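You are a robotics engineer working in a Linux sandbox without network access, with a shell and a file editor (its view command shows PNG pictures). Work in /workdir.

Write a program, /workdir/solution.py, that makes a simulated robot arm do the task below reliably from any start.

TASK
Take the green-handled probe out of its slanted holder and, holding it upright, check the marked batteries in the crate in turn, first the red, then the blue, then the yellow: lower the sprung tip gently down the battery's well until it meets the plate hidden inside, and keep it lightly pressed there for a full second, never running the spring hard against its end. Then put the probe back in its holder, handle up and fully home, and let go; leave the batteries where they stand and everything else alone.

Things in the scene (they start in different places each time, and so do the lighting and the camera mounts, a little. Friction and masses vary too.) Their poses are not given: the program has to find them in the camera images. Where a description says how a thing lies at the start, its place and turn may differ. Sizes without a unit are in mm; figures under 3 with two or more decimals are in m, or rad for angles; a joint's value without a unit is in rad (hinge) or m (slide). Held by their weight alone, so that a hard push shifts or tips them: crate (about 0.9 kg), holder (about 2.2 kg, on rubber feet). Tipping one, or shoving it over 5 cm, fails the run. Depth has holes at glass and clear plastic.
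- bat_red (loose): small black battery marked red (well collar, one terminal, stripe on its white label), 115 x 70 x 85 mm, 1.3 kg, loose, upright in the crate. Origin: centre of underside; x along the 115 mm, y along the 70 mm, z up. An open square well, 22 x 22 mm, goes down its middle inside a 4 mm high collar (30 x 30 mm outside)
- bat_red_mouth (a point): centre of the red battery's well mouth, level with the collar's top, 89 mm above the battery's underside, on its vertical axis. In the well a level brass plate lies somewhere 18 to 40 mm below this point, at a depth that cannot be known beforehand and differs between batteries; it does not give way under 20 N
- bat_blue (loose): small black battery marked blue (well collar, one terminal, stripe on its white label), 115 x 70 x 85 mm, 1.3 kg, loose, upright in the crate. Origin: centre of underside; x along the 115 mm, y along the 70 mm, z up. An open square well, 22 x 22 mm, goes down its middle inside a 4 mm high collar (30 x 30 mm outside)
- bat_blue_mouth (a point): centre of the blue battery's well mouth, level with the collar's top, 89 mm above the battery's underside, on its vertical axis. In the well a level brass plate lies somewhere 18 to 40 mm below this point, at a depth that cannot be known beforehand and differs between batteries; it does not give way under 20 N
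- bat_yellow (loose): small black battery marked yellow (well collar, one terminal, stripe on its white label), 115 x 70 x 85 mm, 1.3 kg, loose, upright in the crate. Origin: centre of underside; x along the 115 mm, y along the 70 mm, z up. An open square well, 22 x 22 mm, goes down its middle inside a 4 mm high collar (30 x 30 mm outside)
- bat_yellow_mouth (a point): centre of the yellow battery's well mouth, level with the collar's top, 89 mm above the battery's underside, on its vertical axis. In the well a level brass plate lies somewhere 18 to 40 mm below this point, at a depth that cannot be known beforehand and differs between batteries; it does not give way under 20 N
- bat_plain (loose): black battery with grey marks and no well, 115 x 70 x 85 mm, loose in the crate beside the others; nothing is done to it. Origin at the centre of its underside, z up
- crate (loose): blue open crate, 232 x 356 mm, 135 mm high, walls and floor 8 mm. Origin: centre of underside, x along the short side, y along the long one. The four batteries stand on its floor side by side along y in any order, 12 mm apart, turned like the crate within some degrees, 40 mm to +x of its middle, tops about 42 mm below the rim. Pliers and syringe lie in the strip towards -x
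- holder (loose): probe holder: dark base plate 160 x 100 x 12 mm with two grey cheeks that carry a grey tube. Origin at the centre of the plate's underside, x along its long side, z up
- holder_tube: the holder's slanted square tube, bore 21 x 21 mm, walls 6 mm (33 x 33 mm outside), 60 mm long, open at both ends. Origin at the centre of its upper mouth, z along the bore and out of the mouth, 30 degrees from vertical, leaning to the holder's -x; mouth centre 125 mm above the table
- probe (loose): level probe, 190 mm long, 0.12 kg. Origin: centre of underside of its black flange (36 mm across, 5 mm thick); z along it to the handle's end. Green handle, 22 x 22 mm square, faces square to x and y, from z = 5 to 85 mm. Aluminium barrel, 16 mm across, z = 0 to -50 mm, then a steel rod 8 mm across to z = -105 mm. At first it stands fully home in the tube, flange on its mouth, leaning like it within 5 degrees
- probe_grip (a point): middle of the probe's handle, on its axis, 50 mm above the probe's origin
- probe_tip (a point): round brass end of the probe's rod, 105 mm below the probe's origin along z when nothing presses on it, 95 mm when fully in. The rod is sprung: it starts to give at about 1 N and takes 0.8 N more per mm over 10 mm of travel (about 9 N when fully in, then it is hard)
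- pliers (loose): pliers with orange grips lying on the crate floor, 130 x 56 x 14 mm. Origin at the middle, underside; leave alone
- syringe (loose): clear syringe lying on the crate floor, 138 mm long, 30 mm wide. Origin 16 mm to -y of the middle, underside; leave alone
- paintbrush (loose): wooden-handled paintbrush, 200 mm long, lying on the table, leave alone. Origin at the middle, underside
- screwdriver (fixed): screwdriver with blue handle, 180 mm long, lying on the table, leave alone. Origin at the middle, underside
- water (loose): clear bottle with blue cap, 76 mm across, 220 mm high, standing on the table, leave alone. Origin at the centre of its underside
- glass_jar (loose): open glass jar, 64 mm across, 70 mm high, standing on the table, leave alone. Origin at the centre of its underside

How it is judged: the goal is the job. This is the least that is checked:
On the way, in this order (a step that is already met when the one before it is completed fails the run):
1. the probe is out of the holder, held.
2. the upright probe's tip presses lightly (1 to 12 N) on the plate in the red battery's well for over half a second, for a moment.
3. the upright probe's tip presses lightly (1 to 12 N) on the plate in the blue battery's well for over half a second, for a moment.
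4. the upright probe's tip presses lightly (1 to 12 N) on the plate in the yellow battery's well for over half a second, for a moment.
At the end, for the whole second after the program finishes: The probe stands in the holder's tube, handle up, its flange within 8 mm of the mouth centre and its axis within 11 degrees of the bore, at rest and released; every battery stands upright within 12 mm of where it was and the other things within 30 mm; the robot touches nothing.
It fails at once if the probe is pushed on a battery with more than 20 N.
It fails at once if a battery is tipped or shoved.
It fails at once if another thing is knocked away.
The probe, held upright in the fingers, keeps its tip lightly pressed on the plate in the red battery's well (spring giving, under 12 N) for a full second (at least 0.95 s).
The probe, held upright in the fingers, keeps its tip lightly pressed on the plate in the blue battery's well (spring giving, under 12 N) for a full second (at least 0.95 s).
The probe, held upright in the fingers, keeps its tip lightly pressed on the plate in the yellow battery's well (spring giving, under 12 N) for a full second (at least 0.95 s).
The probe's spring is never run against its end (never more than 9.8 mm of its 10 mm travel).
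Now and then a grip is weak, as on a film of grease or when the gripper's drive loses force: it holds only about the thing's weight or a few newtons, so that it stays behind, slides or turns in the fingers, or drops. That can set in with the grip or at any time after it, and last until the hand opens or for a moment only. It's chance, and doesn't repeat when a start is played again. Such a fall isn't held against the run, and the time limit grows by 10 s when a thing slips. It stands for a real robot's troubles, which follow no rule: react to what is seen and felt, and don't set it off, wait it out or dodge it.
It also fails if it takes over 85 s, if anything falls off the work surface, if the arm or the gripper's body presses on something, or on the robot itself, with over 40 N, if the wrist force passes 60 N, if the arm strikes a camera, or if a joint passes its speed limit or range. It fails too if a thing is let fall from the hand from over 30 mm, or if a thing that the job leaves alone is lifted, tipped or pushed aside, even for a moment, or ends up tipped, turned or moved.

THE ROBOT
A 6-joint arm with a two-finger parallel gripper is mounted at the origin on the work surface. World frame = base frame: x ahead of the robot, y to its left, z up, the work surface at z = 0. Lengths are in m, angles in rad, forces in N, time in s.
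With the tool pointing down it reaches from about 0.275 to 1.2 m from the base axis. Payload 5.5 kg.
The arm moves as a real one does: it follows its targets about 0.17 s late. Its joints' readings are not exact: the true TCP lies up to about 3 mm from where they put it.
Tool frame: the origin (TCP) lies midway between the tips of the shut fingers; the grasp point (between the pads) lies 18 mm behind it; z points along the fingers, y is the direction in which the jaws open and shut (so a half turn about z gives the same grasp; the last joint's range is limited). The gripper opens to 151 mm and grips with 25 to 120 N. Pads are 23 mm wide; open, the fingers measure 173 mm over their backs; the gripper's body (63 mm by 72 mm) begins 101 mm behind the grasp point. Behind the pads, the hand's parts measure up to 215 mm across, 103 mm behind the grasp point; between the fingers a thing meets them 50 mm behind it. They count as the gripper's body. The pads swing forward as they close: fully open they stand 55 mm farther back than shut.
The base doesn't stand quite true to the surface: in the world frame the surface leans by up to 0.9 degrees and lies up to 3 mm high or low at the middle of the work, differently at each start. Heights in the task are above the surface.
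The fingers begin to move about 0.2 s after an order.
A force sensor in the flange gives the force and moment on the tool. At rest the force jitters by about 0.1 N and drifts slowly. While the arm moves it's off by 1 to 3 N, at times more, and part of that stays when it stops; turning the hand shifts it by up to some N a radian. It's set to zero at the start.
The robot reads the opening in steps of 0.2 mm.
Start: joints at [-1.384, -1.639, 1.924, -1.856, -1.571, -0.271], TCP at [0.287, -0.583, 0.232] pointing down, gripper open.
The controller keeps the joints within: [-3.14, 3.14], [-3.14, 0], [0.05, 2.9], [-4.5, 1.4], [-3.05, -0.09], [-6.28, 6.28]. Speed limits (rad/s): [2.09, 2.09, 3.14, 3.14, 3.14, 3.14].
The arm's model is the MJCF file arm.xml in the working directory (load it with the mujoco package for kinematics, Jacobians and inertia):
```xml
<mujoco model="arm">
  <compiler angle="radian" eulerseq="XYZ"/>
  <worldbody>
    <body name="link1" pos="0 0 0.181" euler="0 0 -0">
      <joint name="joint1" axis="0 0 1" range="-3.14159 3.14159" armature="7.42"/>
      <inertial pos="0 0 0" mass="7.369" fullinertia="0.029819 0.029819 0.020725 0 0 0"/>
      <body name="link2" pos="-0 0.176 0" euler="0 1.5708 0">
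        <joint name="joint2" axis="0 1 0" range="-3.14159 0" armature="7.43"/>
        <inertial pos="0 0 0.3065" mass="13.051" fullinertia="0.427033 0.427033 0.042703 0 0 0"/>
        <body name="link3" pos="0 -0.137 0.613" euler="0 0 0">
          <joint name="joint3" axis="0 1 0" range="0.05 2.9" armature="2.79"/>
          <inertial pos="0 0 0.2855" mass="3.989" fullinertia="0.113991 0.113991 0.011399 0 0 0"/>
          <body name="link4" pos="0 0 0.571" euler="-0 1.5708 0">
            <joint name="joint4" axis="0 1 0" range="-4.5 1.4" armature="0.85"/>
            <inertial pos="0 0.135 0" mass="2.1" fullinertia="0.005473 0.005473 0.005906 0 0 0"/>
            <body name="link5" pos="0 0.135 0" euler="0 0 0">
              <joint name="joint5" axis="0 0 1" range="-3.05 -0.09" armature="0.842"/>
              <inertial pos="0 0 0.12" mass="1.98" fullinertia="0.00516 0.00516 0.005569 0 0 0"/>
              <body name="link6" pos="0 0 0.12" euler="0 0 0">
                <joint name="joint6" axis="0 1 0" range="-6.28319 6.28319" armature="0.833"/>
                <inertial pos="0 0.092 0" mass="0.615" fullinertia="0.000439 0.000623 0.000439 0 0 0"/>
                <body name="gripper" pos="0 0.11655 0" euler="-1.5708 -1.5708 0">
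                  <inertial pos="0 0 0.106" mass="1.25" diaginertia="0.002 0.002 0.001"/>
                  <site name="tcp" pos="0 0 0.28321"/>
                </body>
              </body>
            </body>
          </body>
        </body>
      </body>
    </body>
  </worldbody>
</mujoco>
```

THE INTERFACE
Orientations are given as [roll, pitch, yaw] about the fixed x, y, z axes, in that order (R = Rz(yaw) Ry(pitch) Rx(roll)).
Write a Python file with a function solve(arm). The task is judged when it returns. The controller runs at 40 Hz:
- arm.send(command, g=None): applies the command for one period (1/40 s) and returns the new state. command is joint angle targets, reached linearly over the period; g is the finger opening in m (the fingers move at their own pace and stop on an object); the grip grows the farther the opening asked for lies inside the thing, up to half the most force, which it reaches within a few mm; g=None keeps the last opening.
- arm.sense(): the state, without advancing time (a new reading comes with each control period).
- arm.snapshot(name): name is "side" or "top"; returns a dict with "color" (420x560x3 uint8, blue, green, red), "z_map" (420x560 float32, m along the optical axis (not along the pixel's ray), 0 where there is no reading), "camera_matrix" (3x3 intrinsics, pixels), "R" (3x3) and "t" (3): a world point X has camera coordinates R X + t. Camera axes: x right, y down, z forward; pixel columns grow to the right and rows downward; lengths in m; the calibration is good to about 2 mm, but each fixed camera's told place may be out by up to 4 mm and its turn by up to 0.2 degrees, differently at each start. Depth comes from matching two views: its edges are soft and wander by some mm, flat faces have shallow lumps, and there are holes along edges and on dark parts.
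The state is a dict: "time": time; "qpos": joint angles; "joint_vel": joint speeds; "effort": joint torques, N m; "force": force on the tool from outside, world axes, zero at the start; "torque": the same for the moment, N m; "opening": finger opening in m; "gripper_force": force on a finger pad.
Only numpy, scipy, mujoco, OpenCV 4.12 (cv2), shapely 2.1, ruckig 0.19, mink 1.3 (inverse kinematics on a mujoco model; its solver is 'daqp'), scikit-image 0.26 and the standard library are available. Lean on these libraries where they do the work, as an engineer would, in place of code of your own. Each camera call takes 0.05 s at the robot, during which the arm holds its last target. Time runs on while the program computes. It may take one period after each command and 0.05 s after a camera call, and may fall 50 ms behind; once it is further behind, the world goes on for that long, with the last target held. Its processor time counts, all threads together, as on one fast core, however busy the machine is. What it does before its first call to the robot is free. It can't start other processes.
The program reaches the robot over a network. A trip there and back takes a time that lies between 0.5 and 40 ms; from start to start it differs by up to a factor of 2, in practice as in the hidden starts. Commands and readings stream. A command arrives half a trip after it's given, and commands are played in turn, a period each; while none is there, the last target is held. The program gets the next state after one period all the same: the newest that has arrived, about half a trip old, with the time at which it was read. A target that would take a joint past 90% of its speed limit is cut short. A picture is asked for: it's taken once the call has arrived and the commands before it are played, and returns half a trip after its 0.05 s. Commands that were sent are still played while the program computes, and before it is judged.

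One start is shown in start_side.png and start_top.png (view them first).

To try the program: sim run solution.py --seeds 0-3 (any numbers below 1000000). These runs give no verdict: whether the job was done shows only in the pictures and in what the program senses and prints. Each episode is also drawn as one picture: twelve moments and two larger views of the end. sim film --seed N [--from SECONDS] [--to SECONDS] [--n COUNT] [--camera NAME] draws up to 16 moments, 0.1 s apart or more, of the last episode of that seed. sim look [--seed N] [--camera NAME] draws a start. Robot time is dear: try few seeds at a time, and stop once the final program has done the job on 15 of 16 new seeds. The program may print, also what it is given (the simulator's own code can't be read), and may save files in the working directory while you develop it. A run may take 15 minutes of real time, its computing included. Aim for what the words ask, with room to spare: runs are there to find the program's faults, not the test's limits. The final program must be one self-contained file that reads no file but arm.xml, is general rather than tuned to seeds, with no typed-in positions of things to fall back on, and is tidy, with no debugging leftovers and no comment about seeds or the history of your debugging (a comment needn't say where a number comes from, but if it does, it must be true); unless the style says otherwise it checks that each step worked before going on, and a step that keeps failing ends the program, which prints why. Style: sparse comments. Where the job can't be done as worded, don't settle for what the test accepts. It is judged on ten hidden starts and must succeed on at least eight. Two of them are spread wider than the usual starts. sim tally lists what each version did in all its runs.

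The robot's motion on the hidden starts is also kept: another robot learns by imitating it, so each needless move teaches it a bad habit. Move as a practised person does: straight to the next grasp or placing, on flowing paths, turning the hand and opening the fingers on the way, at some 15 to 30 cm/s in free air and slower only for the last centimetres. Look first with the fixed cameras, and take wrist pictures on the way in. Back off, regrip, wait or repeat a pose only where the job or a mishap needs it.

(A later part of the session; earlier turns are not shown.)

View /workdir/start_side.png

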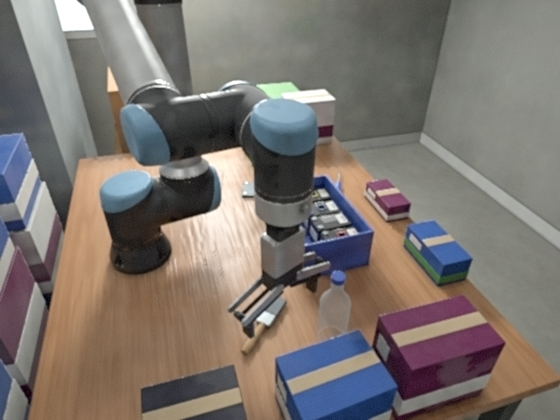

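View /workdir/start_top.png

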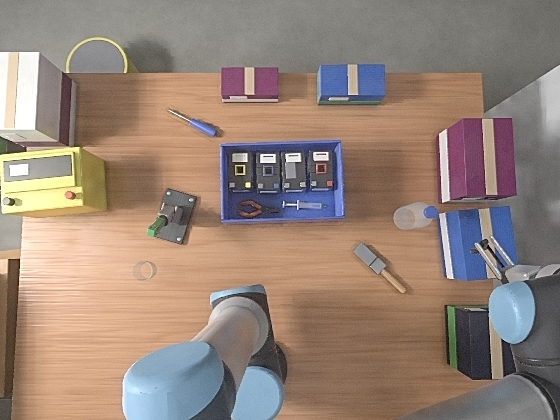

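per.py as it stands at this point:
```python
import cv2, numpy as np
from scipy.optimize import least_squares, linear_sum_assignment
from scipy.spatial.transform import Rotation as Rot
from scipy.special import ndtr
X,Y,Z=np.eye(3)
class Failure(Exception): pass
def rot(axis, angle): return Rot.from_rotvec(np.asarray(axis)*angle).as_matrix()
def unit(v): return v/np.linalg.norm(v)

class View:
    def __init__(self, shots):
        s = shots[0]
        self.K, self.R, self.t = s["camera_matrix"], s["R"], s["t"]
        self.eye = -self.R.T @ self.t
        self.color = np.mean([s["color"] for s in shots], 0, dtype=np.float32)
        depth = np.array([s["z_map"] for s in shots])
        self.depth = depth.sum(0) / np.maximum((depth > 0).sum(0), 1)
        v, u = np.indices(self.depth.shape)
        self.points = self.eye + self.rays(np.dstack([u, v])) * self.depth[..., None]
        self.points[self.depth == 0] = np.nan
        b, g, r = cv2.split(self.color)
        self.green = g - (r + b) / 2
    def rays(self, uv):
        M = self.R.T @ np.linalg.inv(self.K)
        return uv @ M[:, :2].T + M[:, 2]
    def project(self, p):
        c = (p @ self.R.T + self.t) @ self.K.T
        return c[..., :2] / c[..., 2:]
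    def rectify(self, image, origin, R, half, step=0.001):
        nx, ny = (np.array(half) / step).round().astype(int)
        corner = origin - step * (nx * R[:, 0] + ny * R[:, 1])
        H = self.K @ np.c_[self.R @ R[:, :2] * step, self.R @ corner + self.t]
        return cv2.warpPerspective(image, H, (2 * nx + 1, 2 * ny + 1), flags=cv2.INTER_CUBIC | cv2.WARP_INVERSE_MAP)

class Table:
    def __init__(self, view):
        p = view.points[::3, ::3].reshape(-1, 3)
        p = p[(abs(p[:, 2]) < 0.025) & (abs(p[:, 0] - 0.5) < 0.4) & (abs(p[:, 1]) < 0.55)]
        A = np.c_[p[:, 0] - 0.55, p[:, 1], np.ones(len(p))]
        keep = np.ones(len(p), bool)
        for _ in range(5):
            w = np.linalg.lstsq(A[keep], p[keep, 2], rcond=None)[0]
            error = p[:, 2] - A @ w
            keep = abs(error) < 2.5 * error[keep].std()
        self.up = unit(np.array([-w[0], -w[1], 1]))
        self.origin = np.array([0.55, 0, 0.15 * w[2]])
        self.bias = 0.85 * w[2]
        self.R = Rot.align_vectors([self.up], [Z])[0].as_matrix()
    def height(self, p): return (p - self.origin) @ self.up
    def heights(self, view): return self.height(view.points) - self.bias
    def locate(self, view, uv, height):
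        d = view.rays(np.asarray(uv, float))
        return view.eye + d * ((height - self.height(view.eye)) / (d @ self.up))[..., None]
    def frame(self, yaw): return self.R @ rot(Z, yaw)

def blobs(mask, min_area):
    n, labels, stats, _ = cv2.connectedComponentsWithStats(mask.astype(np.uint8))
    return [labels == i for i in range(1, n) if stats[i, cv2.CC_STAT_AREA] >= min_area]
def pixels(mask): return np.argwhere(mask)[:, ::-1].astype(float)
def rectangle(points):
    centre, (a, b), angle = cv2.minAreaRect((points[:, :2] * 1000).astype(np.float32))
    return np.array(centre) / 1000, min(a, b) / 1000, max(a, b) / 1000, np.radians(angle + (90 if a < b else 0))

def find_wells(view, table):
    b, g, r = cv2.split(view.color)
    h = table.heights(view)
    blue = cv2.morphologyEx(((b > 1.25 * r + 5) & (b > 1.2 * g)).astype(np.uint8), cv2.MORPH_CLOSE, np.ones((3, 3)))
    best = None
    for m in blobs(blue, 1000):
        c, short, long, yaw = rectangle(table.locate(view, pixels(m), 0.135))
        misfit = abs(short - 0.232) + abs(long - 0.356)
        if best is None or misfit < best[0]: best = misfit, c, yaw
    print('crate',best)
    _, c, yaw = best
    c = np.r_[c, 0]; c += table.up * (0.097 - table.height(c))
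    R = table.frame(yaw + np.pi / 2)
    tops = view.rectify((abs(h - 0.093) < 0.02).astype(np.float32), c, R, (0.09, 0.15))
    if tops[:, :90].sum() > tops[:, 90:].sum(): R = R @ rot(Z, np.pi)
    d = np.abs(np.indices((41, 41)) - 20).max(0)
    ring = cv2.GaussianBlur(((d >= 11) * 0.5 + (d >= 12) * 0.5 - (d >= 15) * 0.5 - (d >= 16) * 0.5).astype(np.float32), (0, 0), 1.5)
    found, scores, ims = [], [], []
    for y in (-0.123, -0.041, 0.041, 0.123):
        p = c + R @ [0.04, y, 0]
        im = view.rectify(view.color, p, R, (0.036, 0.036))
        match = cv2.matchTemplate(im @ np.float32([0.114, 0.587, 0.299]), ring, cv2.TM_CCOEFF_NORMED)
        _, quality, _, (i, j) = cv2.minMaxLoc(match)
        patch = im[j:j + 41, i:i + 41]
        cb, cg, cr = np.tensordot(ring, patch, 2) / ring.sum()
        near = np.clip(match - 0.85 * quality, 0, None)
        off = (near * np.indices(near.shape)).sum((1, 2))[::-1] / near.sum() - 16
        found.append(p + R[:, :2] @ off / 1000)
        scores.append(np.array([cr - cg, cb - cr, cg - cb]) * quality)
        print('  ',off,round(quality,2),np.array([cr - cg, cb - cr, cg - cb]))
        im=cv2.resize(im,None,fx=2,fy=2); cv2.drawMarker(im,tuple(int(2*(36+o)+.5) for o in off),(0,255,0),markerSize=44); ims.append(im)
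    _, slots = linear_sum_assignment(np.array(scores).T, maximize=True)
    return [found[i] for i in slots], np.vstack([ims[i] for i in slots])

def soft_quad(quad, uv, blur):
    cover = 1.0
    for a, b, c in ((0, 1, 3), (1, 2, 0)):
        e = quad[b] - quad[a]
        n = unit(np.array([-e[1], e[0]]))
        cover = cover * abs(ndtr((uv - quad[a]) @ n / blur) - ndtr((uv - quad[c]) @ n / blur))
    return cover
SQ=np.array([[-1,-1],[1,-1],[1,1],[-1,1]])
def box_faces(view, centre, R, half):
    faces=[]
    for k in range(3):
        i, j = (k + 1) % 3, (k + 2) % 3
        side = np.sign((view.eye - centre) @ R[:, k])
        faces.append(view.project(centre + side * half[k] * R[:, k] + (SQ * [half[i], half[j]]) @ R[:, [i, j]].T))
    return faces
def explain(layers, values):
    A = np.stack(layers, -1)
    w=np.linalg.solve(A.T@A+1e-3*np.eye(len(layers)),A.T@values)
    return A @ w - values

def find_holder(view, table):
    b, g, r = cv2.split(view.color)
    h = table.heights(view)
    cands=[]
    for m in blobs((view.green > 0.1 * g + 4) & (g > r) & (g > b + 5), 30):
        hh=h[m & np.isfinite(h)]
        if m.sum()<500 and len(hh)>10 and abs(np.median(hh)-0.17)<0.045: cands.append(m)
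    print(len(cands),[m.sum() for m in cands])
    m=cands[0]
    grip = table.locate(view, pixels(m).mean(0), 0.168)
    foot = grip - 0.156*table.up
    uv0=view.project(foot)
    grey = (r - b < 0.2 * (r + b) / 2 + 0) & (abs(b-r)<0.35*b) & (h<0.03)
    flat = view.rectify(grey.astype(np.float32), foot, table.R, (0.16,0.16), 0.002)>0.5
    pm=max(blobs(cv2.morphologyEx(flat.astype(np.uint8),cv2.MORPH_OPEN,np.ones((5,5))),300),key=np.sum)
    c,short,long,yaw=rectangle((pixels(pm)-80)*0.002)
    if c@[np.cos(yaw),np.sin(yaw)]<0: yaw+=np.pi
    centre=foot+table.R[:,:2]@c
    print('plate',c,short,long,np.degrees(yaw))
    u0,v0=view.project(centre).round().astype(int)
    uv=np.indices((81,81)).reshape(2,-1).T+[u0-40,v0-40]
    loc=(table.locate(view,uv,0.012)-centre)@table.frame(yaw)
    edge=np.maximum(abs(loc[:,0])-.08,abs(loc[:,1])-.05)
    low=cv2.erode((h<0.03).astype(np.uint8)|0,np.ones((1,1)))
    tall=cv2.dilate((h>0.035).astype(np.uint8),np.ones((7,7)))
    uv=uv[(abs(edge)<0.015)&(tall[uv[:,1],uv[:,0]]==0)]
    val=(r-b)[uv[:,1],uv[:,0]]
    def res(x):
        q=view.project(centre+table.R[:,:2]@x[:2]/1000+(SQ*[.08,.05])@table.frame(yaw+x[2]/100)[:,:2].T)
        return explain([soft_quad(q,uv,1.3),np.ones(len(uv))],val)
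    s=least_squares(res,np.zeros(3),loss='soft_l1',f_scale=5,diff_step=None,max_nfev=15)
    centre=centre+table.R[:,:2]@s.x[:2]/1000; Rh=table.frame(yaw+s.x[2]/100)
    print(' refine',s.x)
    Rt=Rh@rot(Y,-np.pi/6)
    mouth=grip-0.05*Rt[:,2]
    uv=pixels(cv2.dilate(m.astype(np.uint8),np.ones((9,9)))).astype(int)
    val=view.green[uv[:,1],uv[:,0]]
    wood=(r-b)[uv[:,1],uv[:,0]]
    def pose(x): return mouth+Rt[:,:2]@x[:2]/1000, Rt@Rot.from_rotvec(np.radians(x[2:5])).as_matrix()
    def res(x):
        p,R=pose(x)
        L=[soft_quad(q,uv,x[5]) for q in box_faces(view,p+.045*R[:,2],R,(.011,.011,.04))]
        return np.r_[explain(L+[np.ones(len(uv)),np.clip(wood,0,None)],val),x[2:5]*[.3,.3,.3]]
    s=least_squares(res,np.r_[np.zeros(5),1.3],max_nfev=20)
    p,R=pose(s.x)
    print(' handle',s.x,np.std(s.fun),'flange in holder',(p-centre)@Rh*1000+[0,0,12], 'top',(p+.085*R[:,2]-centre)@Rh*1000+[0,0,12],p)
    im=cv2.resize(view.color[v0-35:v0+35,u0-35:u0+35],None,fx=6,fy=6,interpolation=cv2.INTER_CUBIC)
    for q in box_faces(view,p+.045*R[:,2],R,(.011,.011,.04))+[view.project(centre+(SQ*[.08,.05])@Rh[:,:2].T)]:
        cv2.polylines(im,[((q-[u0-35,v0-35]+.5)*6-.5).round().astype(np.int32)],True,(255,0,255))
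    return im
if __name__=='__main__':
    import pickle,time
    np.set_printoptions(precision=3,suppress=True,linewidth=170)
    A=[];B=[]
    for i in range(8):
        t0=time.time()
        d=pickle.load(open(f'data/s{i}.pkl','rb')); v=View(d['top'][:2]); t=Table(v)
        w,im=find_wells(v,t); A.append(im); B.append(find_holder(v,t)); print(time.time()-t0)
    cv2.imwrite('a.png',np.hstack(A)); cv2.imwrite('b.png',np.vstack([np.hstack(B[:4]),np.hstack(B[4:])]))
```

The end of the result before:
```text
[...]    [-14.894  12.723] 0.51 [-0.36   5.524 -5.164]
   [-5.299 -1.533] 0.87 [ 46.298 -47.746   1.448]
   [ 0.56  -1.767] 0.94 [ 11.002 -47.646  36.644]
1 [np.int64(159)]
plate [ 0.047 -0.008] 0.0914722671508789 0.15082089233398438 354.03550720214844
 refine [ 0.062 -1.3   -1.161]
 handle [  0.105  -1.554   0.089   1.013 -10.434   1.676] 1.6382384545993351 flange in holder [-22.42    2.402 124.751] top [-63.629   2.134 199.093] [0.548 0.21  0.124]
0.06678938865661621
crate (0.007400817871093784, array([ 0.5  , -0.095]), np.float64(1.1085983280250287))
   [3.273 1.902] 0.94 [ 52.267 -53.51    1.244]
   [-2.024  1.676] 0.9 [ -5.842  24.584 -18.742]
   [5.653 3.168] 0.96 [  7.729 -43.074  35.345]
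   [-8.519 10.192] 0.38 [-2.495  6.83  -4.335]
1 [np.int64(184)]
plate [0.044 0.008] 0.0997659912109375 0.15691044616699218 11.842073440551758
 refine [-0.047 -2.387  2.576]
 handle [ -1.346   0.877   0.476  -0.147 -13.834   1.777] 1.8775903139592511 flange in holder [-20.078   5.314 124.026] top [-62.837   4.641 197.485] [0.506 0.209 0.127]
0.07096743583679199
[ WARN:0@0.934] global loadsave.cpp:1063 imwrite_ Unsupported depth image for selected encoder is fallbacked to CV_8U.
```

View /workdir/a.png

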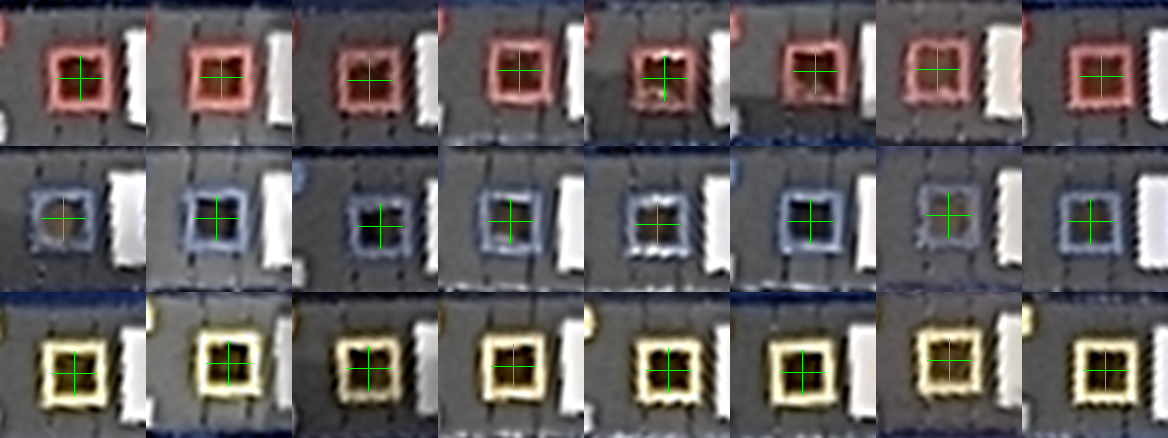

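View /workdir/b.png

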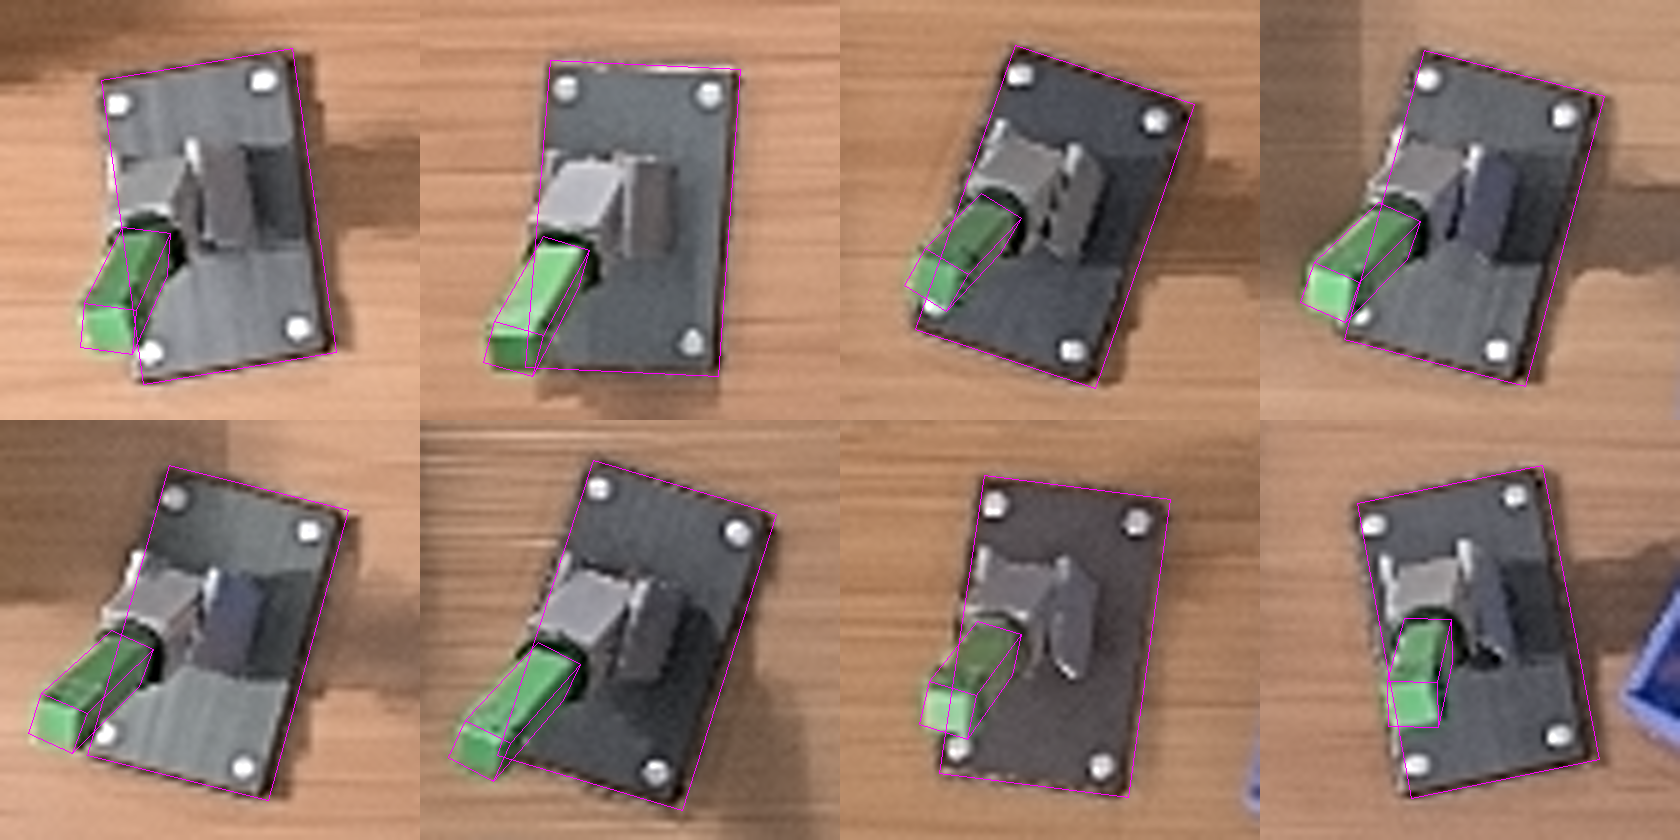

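```bash
cd /workdir; python - <<'E'
s=open('per.py').read()
a=s.index("    u0,v0=view.project(centre).round()"); b=s.index("if __name__")
s=s[:a]+'''    u0,v0=view.project(centre).round().astype(int)
    Rh=table.frame(yaw)
    lum=view.color@np.float32([0.114, 0.587, 0.299])
    # screws
    im=view.rectify(lum,centre+0.003*table.up,Rh,(.09,.06))
    dog=cv2.GaussianBlur(im,(0,0),3)-cv2.GaussianBlur(im,(0,0),5)
    S=[]
    for sx,sy in SQ:
        i,j=90+sx*66,60+sy*36
        w=dog[j-8:j+9,i-8:i+9]; n=np.clip(w-.6*w.max(),0,None)
        S.append(np.r_[(n*np.indices(n.shape)).sum((1,2))[::-1]/n.sum()-8+[sx*66,sy*36],w.max()])
    S=np.array(S); print(' screws',S.ravel().round(1))
    k=[0,1,2]; a=S[k,:2]; b_=SQ[k]*[68.,38]
    ac,bc=a-a.mean(0),b_-b_.mean(0)
    th=np.arctan2((bc[:,0]*ac[:,1]-bc[:,1]*ac[:,0]).sum(),(ac*bc).sum())
    off=a.mean(0)-rot(Z,th)[:2,:2]@b_.mean(0)
    print(' off',off,np.degrees(th),np.linalg.norm(a[1]-a[0]),np.linalg.norm(a[2]-a[1]))
    centre=centre+Rh[:,:2]@off/1000; Rh=Rh@rot(Z,th)
    Rt=Rh@rot(Y,-np.pi/6)
    mouth=grip-0.05*Rt[:,2]; mouth=table.locate(view,view.project(mouth),.125)
    from scipy.ndimage import map_coordinates
    from scipy.optimize import minimize
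    big=cv2.resize(view.color[v0-50:v0+50,u0-50:u0+50],None,fx=4,fy=4,interpolation=cv2.INTER_CUBIC)
    def pose(x): return mouth+Rh[:,:2]@x[:2]/1000, Rt@Rot.from_rotvec(np.radians(x[2:5])).as_matrix()
    def score(x):
        p,R=pose(x)
        Q=np.array(box_faces(view,p+.045*R[:,2],R,(.011,.011,.04)))
        A=Q.reshape(-1,2);B=np.roll(Q,1,1).reshape(-1,2);e=B-A;L=np.linalg.norm(e,axis=1);n=e[:,::-1]*[1,-1]/L[:,None]
        P=A[:,None]+np.linspace(.1,.9,10)[None,:,None]*e[:,None]
        f=lambda P:cv2.remap(big,((P-[u0-50,v0-50]+.5)*4-.5).astype(np.float32),None,cv2.INTER_LINEAR)
        g=np.linalg.norm(f(P+.5*n[:,None])-f(P-.5*n[:,None]),axis=2)
        return -(np.sqrt(g).mean(1)*L).sum()/L.sum()
    G=[(score(np.array([a,b,0,0,0.])),a,b) for a in np.arange(-6,6.1,1.5) for b in np.arange(-6,6.1,1.5)]
    x0=np.r_[min(G)[1:],0,0,0]
    s2=minimize(lambda x:score(np.r_[x,0,0,0]),x0[:2],method='Nelder-Mead',options=dict(initial_simplex=x0[:2]+np.vstack([np.zeros(2),np.eye(2)]),xatol=.1,fatol=.01))
    x0[:2]=s2.x
    print(' fixed',s2.fun,(pose(x0)[0]-centre)@Rh*1000+[0,0,12])
    s=minimize(score,x0,method='Nelder-Mead',options=dict(initial_simplex=x0+np.vstack([np.zeros(5),np.diag([1,1,1,1,3])]),xatol=.1,fatol=.01))
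    p,R=pose(s.x)
    print(' handle',s.x,s.fun,'flange in holder',(p-centre)@Rh*1000+[0,0,12], 'top',(p+.085*R[:,2]-centre)@Rh*1000+[0,0,12])
    p,R=pose(x0)
    im=cv2.resize(view.color[v0-35:v0+35,u0-35:u0+35],None,fx=6,fy=6,interpolation=cv2.INTER_CUBIC)
    for q in box_faces(view,p+.045*R[:,2],R,(.011,.011,.04))+[view.project(centre+(SQ*[.08,.05])@Rh[:,:2].T)]:
        cv2.polylines(im,[((q-[u0-35,v0-35]+.5)*6-.5).round().astype(np.int32)],True,(255,0,255))
    return im
'''+s[b:]
open('per.py','w').write(s)
E
OMP_NUM_THREADS=1 python per.py | grep -E 'screws|off|fixed|handle'
```

View /workdir/b.png

```text
 screws [-64.8 -36.8  51.   65.4 -35.9  51.3  65.   40.5  49.2 -65.   39.8  42.5]
 off [-1.032  1.545] 0.9685957702967454 130.12908273855697 76.35318686811483
 fixed -8.198693498377537 [-21.426   1.096 125.   ]
 handle [-3.735  3.335  0.413  0.734  2.249] -8.363606399231587 flange in holder [-22.102   1.215 125.   ] top [-63.645   0.624 199.155]
 screws [-66.7 -34.6  39.4  62.8 -36.9  44.2  64.5  38.9  41.1 -66.   35.5   9.1]
 off [-2.329  1.989] -0.5057298027372712 129.51523928997636 75.79812741158263
 fixed -8.758788714532503 [-23.008   0.878 125.   ]
 handle [-6.518  2.038 -0.336 -0.356  0.161] -8.796038338357864 flange in holder [-22.964   0.684 125.   ] top [-65.921   1.181 198.345]
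 screws [-65.1 -33.7  56.4  64.4 -34.8  56.7  64.6  41.5  56.7 -66.2  42.2  39.1]
 off [-1.437  3.59 ] 0.2320780992385256 129.48082493550035 76.26790396111691
 fixed -7.061244502179665 [-19.929   1.06  125.   ]
 handle [-2.399  2.167  0.207  1.004 -0.124] -7.10190190765393 flange in holder [-20.86    1.296 125.   ] top [-62.064   0.987 199.345]
 screws [-67.5 -30.   57.5  61.7 -36.9  55.5  66.7  38.9  54.5 -64.4  43.3  37.9]
 off [-1.747  4.363] -2.6235519636920315 129.351807200237 76.02717397175357
 fixed -8.766705769287318 [-20.453   0.758 125.   ]
 handle [-3.257  1.399  0.119  1.002  0.086] -8.89880616803343 flange in holder [-21.362   0.79  125.   ] top [-62.568   0.615 199.344]
 screws [-65.3 -34.9  47.8  64.8 -35.1  51.4  65.   40.3  38.2 -65.4  41.   49.1]
 off [-1.237  2.612] 0.33654805426481754 130.00439626636611 75.3730421982683
 fixed -8.137905633993427 [-20.795   0.862 125.   ]
 handle [-4.898  4.347  1.383  1.546  0.736] -8.407693545054132 flange in holder [-22.679   2.034 125.   ] top [-63.155  -0.003 199.717]
 screws [-64.1 -36.   47.7  65.4 -35.3  51.8  65.3  40.3  51.7 -59.5  41.8  12.6]
 off [-0.655  2.028] 0.7926133709435026 129.449877415361 75.65529977258574
 fixed -7.99896914928575 [-23.22    0.892 125.   ]
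 handle [-5.981  2.107 -0.694 -0.661  2.689] -8.152098887602701 flange in holder [-22.717  -0.058 125.   ] top [-66.081   0.948 198.1  ]
 screws [-66.2 -34.9  50.1  64.3 -36.8  41.8  64.6  39.5  51.3 -65.8  41.1  43.7]
 off [-1.719  1.998] -0.14781529213301275 130.48880957180958 76.3068889612556
 fixed -6.848302119131875 [-20.549   0.916 125.   ]
 handle [ 0.652 -0.018 -0.039 -0.562 -0.535] -6.890223903808551 flange in holder [-19.935   1.014 125.   ] top [-63.154   1.076 198.192]
 screws [-63.8 -35.5  55.2  66.2 -33.7  48.7  64.4  42.5  51.3 -65.5  40.4  46.5]
 off [-0.742  3.135] 1.5299310034630322 130.02601168596277 76.17128795074011
 fixed -8.847778879245913 [-20.578  -0.124 125.   ]
 handle [-2.219  1.522  0.492  0.492 -1.265] -8.903466987270063 flange in holder [-21.126   0.481 125.   ] top [-62.997  -0.257 198.968]
[ WARN:0@0.652] global loadsave.cpp:1063 imwrite_ Unsupported depth image for selected encoder is fallbacked to CV_8U.
```

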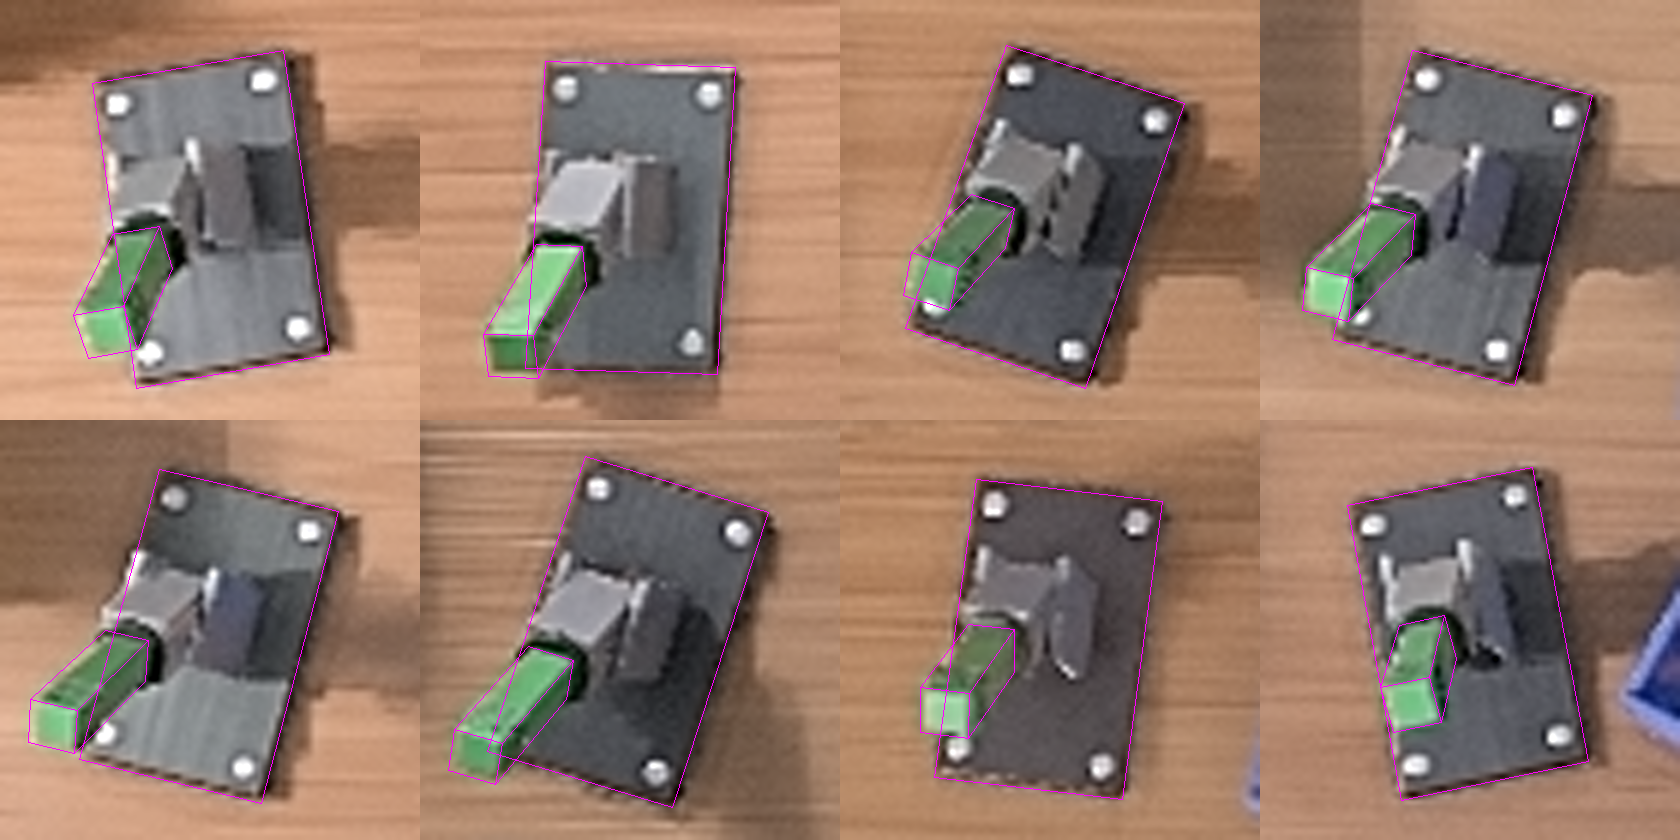

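```bash
cd /workdir; python - <<'E'
s=open('per.py').read()
head=s[:s.index("def soft_quad")]
import re
head=head.replace("    print('crate',best)\n","")
head=re.sub(r"        print\('  ',off.*\n.*\n","",head).replace(", np.vstack([ims[i] for i in slots])","")
open('v0.py','w').write(head+'''
import mujoco, mink
from scipy.optimize import minimize
from scipy.spatial.transform import Slerp
DT=1/40
SQ=np.array([[-1,-1],[1,-1],[1,1],[-1,1]])
def box_faces(view, centre, R, half):
    faces=[]
    for k in range(3):
        i, j = (k + 1) % 3, (k + 2) % 3
        side = np.sign((view.eye - centre) @ R[:, k])
        faces.append(view.project(centre + side * half[k] * R[:, k] + (SQ * [half[i], half[j]]) @ R[:, [i, j]].T))
    return faces
def find_holder(view, table):
    b, g, r = cv2.split(view.color)
    h = table.heights(view)
    cands=[]
    for m in blobs((view.green > 0.1 * g + 4) & (g > r) & (g > b + 5), 30):
        hh=h[m & np.isfinite(h)]
        if m.sum()<500 and len(hh)>10 and abs(np.median(hh)-0.17)<0.045: cands.append(m)
    m=cands[0]
    grip = table.locate(view, pixels(m).mean(0), 0.168)
    foot = grip - 0.156*table.up
    grey = (r - b < 0.2 * (r + b) / 2 + 0) & (abs(b-r)<0.35*b) & (h<0.03)
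    flat = view.rectify(grey.astype(np.float32), foot, table.R, (0.16,0.16), 0.002)>0.5
    pm=max(blobs(cv2.morphologyEx(flat.astype(np.uint8),cv2.MORPH_OPEN,np.ones((5,5))),300),key=np.sum)
    c,short,long,yaw=rectangle((pixels(pm)-80)*0.002)
    if c@[np.cos(yaw),np.sin(yaw)]<0: yaw+=np.pi
    centre=foot+table.R[:,:2]@c
    u0,v0=view.project(centre).round().astype(int)
    Rh=table.frame(yaw)
    lum=view.color@np.float32([0.114, 0.587, 0.299])
    im=view.rectify(lum,centre+0.003*table.up,Rh,(.09,.06))
    dog=cv2.GaussianBlur(im,(0,0),3)-cv2.GaussianBlur(im,(0,0),5)
    S=[]
    for sx,sy in SQ:
        i,j=90+sx*65,60+sy*38
        w=dog[j-9:j+10,i-9:i+10]; n=np.clip(w-.6*w.max(),0,None)
        S.append(np.r_[(n*np.indices(n.shape)).sum((1,2))[::-1]/n.sum()-9+[sx*65,sy*38],w.max()])
    S=np.array(S)
    k=[0,1,2]; a=S[k,:2]; b_=SQ[k]*[65.,38]
    ac,bc=a-a.mean(0),b_-b_.mean(0)
    th=np.arctan2((bc[:,0]*ac[:,1]-bc[:,1]*ac[:,0]).sum(),(ac*bc).sum())
    off=a.mean(0)-rot(Z,th)[:2,:2]@b_.mean(0)
    centre=centre+Rh[:,:2]@off/1000; Rh=Rh@rot(Z,th)
    Rt=Rh@rot(Y,-np.pi/6)
    mouth=centre+Rh@[-.021,0,.113]
    big=cv2.resize(view.color[v0-50:v0+50,u0-50:u0+50],None,fx=4,fy=4,interpolation=cv2.INTER_CUBIC)
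    def score(x):
        p=mouth+Rt[:,:2]@x/1000;R=Rt
        Q=np.array(box_faces(view,p+.045*R[:,2],R,(.011,.011,.04)))
        A=Q.reshape(-1,2);B=np.roll(Q,1,1).reshape(-1,2);e=B-A;L=np.linalg.norm(e,axis=1);n=e[:,::-1]*[1,-1]/L[:,None]
        P=A[:,None]+np.linspace(.1,.9,10)[None,:,None]*e[:,None]
        f=lambda P:cv2.remap(big,((P-[u0-50,v0-50]+.5)*4-.5).astype(np.float32),None,cv2.INTER_LINEAR)
        g=np.linalg.norm(f(P+.5*n[:,None])-f(P-.5*n[:,None]),axis=2)
        return -(np.sqrt(g).mean(1)*L).sum()/L.sum()
    s2=minimize(score,np.zeros(2),method='Nelder-Mead',options=dict(initial_simplex=np.vstack([np.zeros(2),np.eye(2)]),xatol=.1,fatol=.01))
    print('handle off',s2.x)
    return mouth+Rt[:,:2]@s2.x/1000,Rt

class Robot:
    def __init__(s,arm):
        s.arm=arm
        s.model=mujoco.MjModel.from_xml_path('arm.xml'); s.cfg=mink.Configuration(s.model); s.data=mujoco.MjData(s.model)
        s.task=mink.FrameTask('tcp','site',1.0,1.0)
        s.read(arm.sense()); s.cfg.update(s.state['qpos']); s.p,s.R=s.at,s.Rat; s.F=[s.state['force']]
    def read(s,st):
        s.state=st; s.data.qpos[:]=st['qpos']; mujoco.mj_kinematics(s.model,s.data)
        s.at=s.data.site_xpos[0].copy(); s.Rat=s.data.site_xmat[0].reshape(3,3).copy()
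    def step(s,p=None,R=None,g=None):
        if p is not None: s.p=p
        if R is not None: s.R=R
        s.task.set_target(mink.SE3.from_rotation_and_translation(mink.SO3.from_matrix(s.R),s.p))
        for _ in range(2): s.cfg.integrate_inplace(mink.solve_ik(s.cfg,[s.task],DT,'daqp',damping=1e-8),DT)
        s.read(s.arm.send(s.cfg.q,g)); s.F.append(s.state['force'])
    def wait(s,t,g=None):
        for _ in range(round(t/DT)): s.step(g=g)
    def force(s,n=3): return np.mean(s.F[-n:],0)
    def plan(s,legs):
        pts=[s.p]+[l[0] for l in legs]; Rs=[s.R]+[l[1] for l in legs]
        L=np.linalg.norm(np.diff(pts,axis=0),axis=1)+1e-6; S=np.r_[0,np.cumsum(L)]
        u=np.linspace(0,S[-1],max(int(S[-1]/.001),8))
        P=np.array([np.interp(u,S,c) for c in np.transpose(pts)]).T
        for i in range(1,len(pts)-1):
            r=min(legs[i-1][3],L[i-1]*.5,L[i]*.5)
            k=abs(u-S[i])<r; t=((u[k]-S[i])/r/2+.5)[:,None]
            P[k]=pts[i]+(1-t)**2*r*(pts[i-1]-pts[i])/L[i-1]+t**2*r*(pts[i+1]-pts[i])/L[i]
        d=np.diff(P,axis=0); ds=np.linalg.norm(d,axis=1)+1e-9; T=d/ds[:,None]
        kap=np.r_[0,np.linalg.norm(np.diff(T,axis=0),axis=1)/ds[1:],0]
        v=np.array([l[2] for l in legs])[np.clip(np.searchsorted(S,u)-1,0,len(legs)-1)]
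        v=np.minimum(v,np.sqrt(.8/(kap+1e-6))); v[0]=v[-1]=0
        for i in range(1,len(u)): v[i]=min(v[i],np.sqrt(v[i-1]**2+2*.6*ds[i-1]))
        for i in range(len(u)-2,-1,-1): v[i]=min(v[i],np.sqrt(v[i+1]**2+2*.6*ds[i]))
        t=np.r_[0,np.cumsum(2*ds/(v[1:]+v[:-1]))]
        ut=np.interp(np.arange(-4*DT,t[-1]+5*DT,DT),t,u); ut=np.convolve(ut,np.ones(5)/5,'valid').clip(0,S[-1])
        i=np.clip(np.searchsorted(S,ut)-1,0,len(legs)-1); f=(ut-S[i])/L[i]
        return np.array([np.interp(ut,u,c) for c in P.T]).T, Slerp(np.arange(len(S)),Rot.from_matrix(Rs))((i+f*f*(3-2*f)).clip(0,len(legs))).as_matrix()
    def move(s,legs,g=None,stop=None):
        for p,R in zip(*s.plan(legs)):
            s.step(p,R,g)
            if stop and stop(): return True
        return False

def solve(arm):
    r=Robot(arm)
    v=View([arm.snapshot('top') for _ in range(2)]); table=Table(v)
    wells=find_wells(v,table); mouth,Rt=find_holder(v,table)
    a=Rt[:,2]
    Rg=np.c_[Rt[:,1],Rt[:,0],-a]
    print('start y',r.R[:,1],'wells',wells,'mouth',mouth)
    arm.meta=dict(wells=wells,mouth=mouth,Rt=Rt,up=table.up)
    G=0.027
    grasp=mouth+G*a; pre=mouth+.125*a
    mid=np.array([.42,-.2,.32])
    Rm=Slerp([0,1],Rot.from_matrix([r.R,Rg]))(.4).as_matrix()
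    arm.mark('approach')
    r.move([(mid,Rm,.3,.3),(pre+.03*a,Rg,.3,.04),(grasp+.02*a,Rg,.15,0),(grasp,Rg,.06,0)],g=.046)
    r.wait(.3); arm.mark('close'); f0=r.force(4)
    g=.046
    for i in range(70):
        g=max(g-.02*DT,.01)
        f=(r.force(2)-f0)@Rg[:,1]
        r.step(r.p+Rg[:,1]*np.sign(f)*min(max(abs(f)-.4,0)*.003,.012)*DT,g=g)
    print('shift',(r.p-grasp)@Rg*1000,r.state['opening'],r.state['gripper_force'])
    grasp=r.p
    arm.mark('pull')
    Ru=Rot.align_vectors([table.up],[a])[0].as_matrix()@Rg
    Lt=.105+G; up=table.up
    out=grasp+.125*a
    r.move([(grasp+.02*a,Rg,.05,0),(out,Rg,.15,0)]); r.wait(.3)
    arm.mark('out'); arm.snapshot('top'); arm.snapshot('side')
    legs=[(wells[0]+up*(Lt+.10),Ru,.25,.04)]
    for w in wells:
        arm.mark('go')
        r.move(legs+[(w+up*(Lt+.02),Ru,.15,0)]); r.wait(.4)
        arm.mark('hover'); arm.snapshot('top'); arm.snapshot('side'); r.wait(.1)
        f0=r.force(4)
        hit=r.move([(w+up*(Lt-.05),Ru,.02,0)],stop=lambda:(r.force(2)-f0)@up>2.5)
        arm.mark('hit')
        r.step(r.at-.002*up); r.wait(1.4)
        print('hit',hit,'depth',((w-r.at)@up+Lt)*1000,r.force(10)-f0)
        nxt=wells[min([i for i in range(3) if wells[i] is w][0]+1,2)]
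        legs=[(w+up*(Lt+.04),Ru,.12,.025),(nxt+up*(Lt+.04),Ru,.2,.025)]
    arm.mark('back')
    r.move([(w+up*(Lt+.10),Ru,.15,.05),(out+.03*a,Rg,.25,.02),(grasp+.1*a,Rg,.1,0)]); r.wait(.3); f0=r.force(4)
    arm.mark('insert')
    hit=r.move([(grasp-.005*a,Rg,.04,0)],stop=lambda:(r.force(2)-f0)@a>4)
    print('insert',hit,(r.at-grasp)@a*1000); r.step(r.at); r.wait(.3)
    arm.mark('release'); r.wait(.6,g=.046)
    r.move([(pre,Rg,.15,0)]); r.wait(.3); arm.snapshot('top'); arm.snapshot('side')
''')
open('harness.txt','w').write('''

_solve=solve
class _Arm:
    def __init__(s,a): s.a=a; s.log=[]; s.shots=[]; s.marks=[]; s.meta={}; s.t=0
    def sense(s): return s.a.sense()
    def send(s,c,g=None):
        st=s.a.send(c,g); s.t=st['time']; s.log.append((np.array(c),g,st)); return st
    def snapshot(s,n):
        d=s.a.snapshot(n); s.shots.append((n,len(s.log),d)); return d
    def mark(s,n): s.marks.append((n,s.t))
def solve(arm):
    import pickle,time,os
    np.set_printoptions(precision=3,suppress=True,linewidth=170)
    w=_Arm(arm)
    try: _solve(w)
    finally:
        fn='logs/%d_%d.pkl'%(abs(w.shots[0][2]['t'][0])*1e7,len(os.listdir('logs')))
        pickle.dump({k:v for k,v in w.__dict__.items() if k!='a'},open(fn,'wb')); print(fn)
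''')
E
mkdir -p logs; cat v0.py harness.txt > dev.py; sim run dev.py --seeds 0-2
```

```text
seed 0: ran (41.67 s)
  peaks (forces smoothed over 0.04 s; joint_speed as a share of its limit): {'wrist_N': 34.19, 'joint_speed': 0.62}
  printed:
    handle off [-1.654  0.691]
    start y [-0.897 -0.442 -0.   ] wells [array([ 0.588, -0.189,  0.096]), array([ 0.597, -0.11 ,  0.097]), array([ 0.55 , -0.347,  0.094])] mouth [0.417 0.321 0.128]
    shift [-0.    -1.845 -0.   ] 0.020116 59.14519429206848
    hit True depth 30.577525422952405 [-1.976  0.45   4.242]
    hit True depth 26.7039492602784 [-2.199  0.938  4.305]
    hit True depth 33.375935176440414 [-1.832  0.435  4.396]
    insert True 0.14298424475620697
    logs/455327_2.pkl
seed 1: ran (40.21 s)
  peaks (forces smoothed over 0.04 s; joint_speed as a share of its limit): {'wrist_N': 46.31, 'joint_speed': 0.61}
  printed:
    handle off [-4.266  1.358]
    start y [-0.897 -0.442 -0.   ] wells [array([ 0.669, -0.154,  0.094]), array([ 0.68 , -0.075,  0.094]), array([0.698, 0.004, 0.094])] mouth [0.345 0.305 0.126]
    shift [0.    1.232 0.   ] 0.020116 58.94946319051087
    hit True depth 23.671337416422688 [-0.919  0.064  4.231]
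    hit True depth 21.23087951817497 [-1.007  0.546  4.786]
    hit True depth 38.31569672940457 [-0.475 -0.085  4.315]
    insert True 0.22685413600426776
    logs/261147_1.pkl
seed 2: ran (40.86 s)
  peaks (forces smoothed over 0.04 s; joint_speed as a share of its limit): {'wrist_N': 38.75, 'joint_speed': 0.4}
  printed:
    handle off [0.111 0.316]
    start y [-0.897 -0.442  0.   ] wells [array([ 0.657, -0.268,  0.095]), array([ 0.684, -0.191,  0.096]), array([ 0.7  , -0.112,  0.097])] mouth [0.524 0.202 0.127]
    shift [ 0.    -2.212  0.   ] 0.020116 59.035860477948034
    hit True depth 32.67622913762946 [-1.867  0.675  4.334]
    hit True depth 45.09874013168928 [-0.887 -0.261  3.747]
    hit True depth 37.530134356011104 [-1.207  0.229  4.364]
    insert True -0.11013496433415433
    logs/565235_0.pkl
seed 0 drawn, picture: /workdir/pics/film_11_0.png
seed 1 drawn, picture: /workdir/pics/film_11_1.png
seed 2 drawn, picture: /workdir/pics/film_11_2.png
3 run
```

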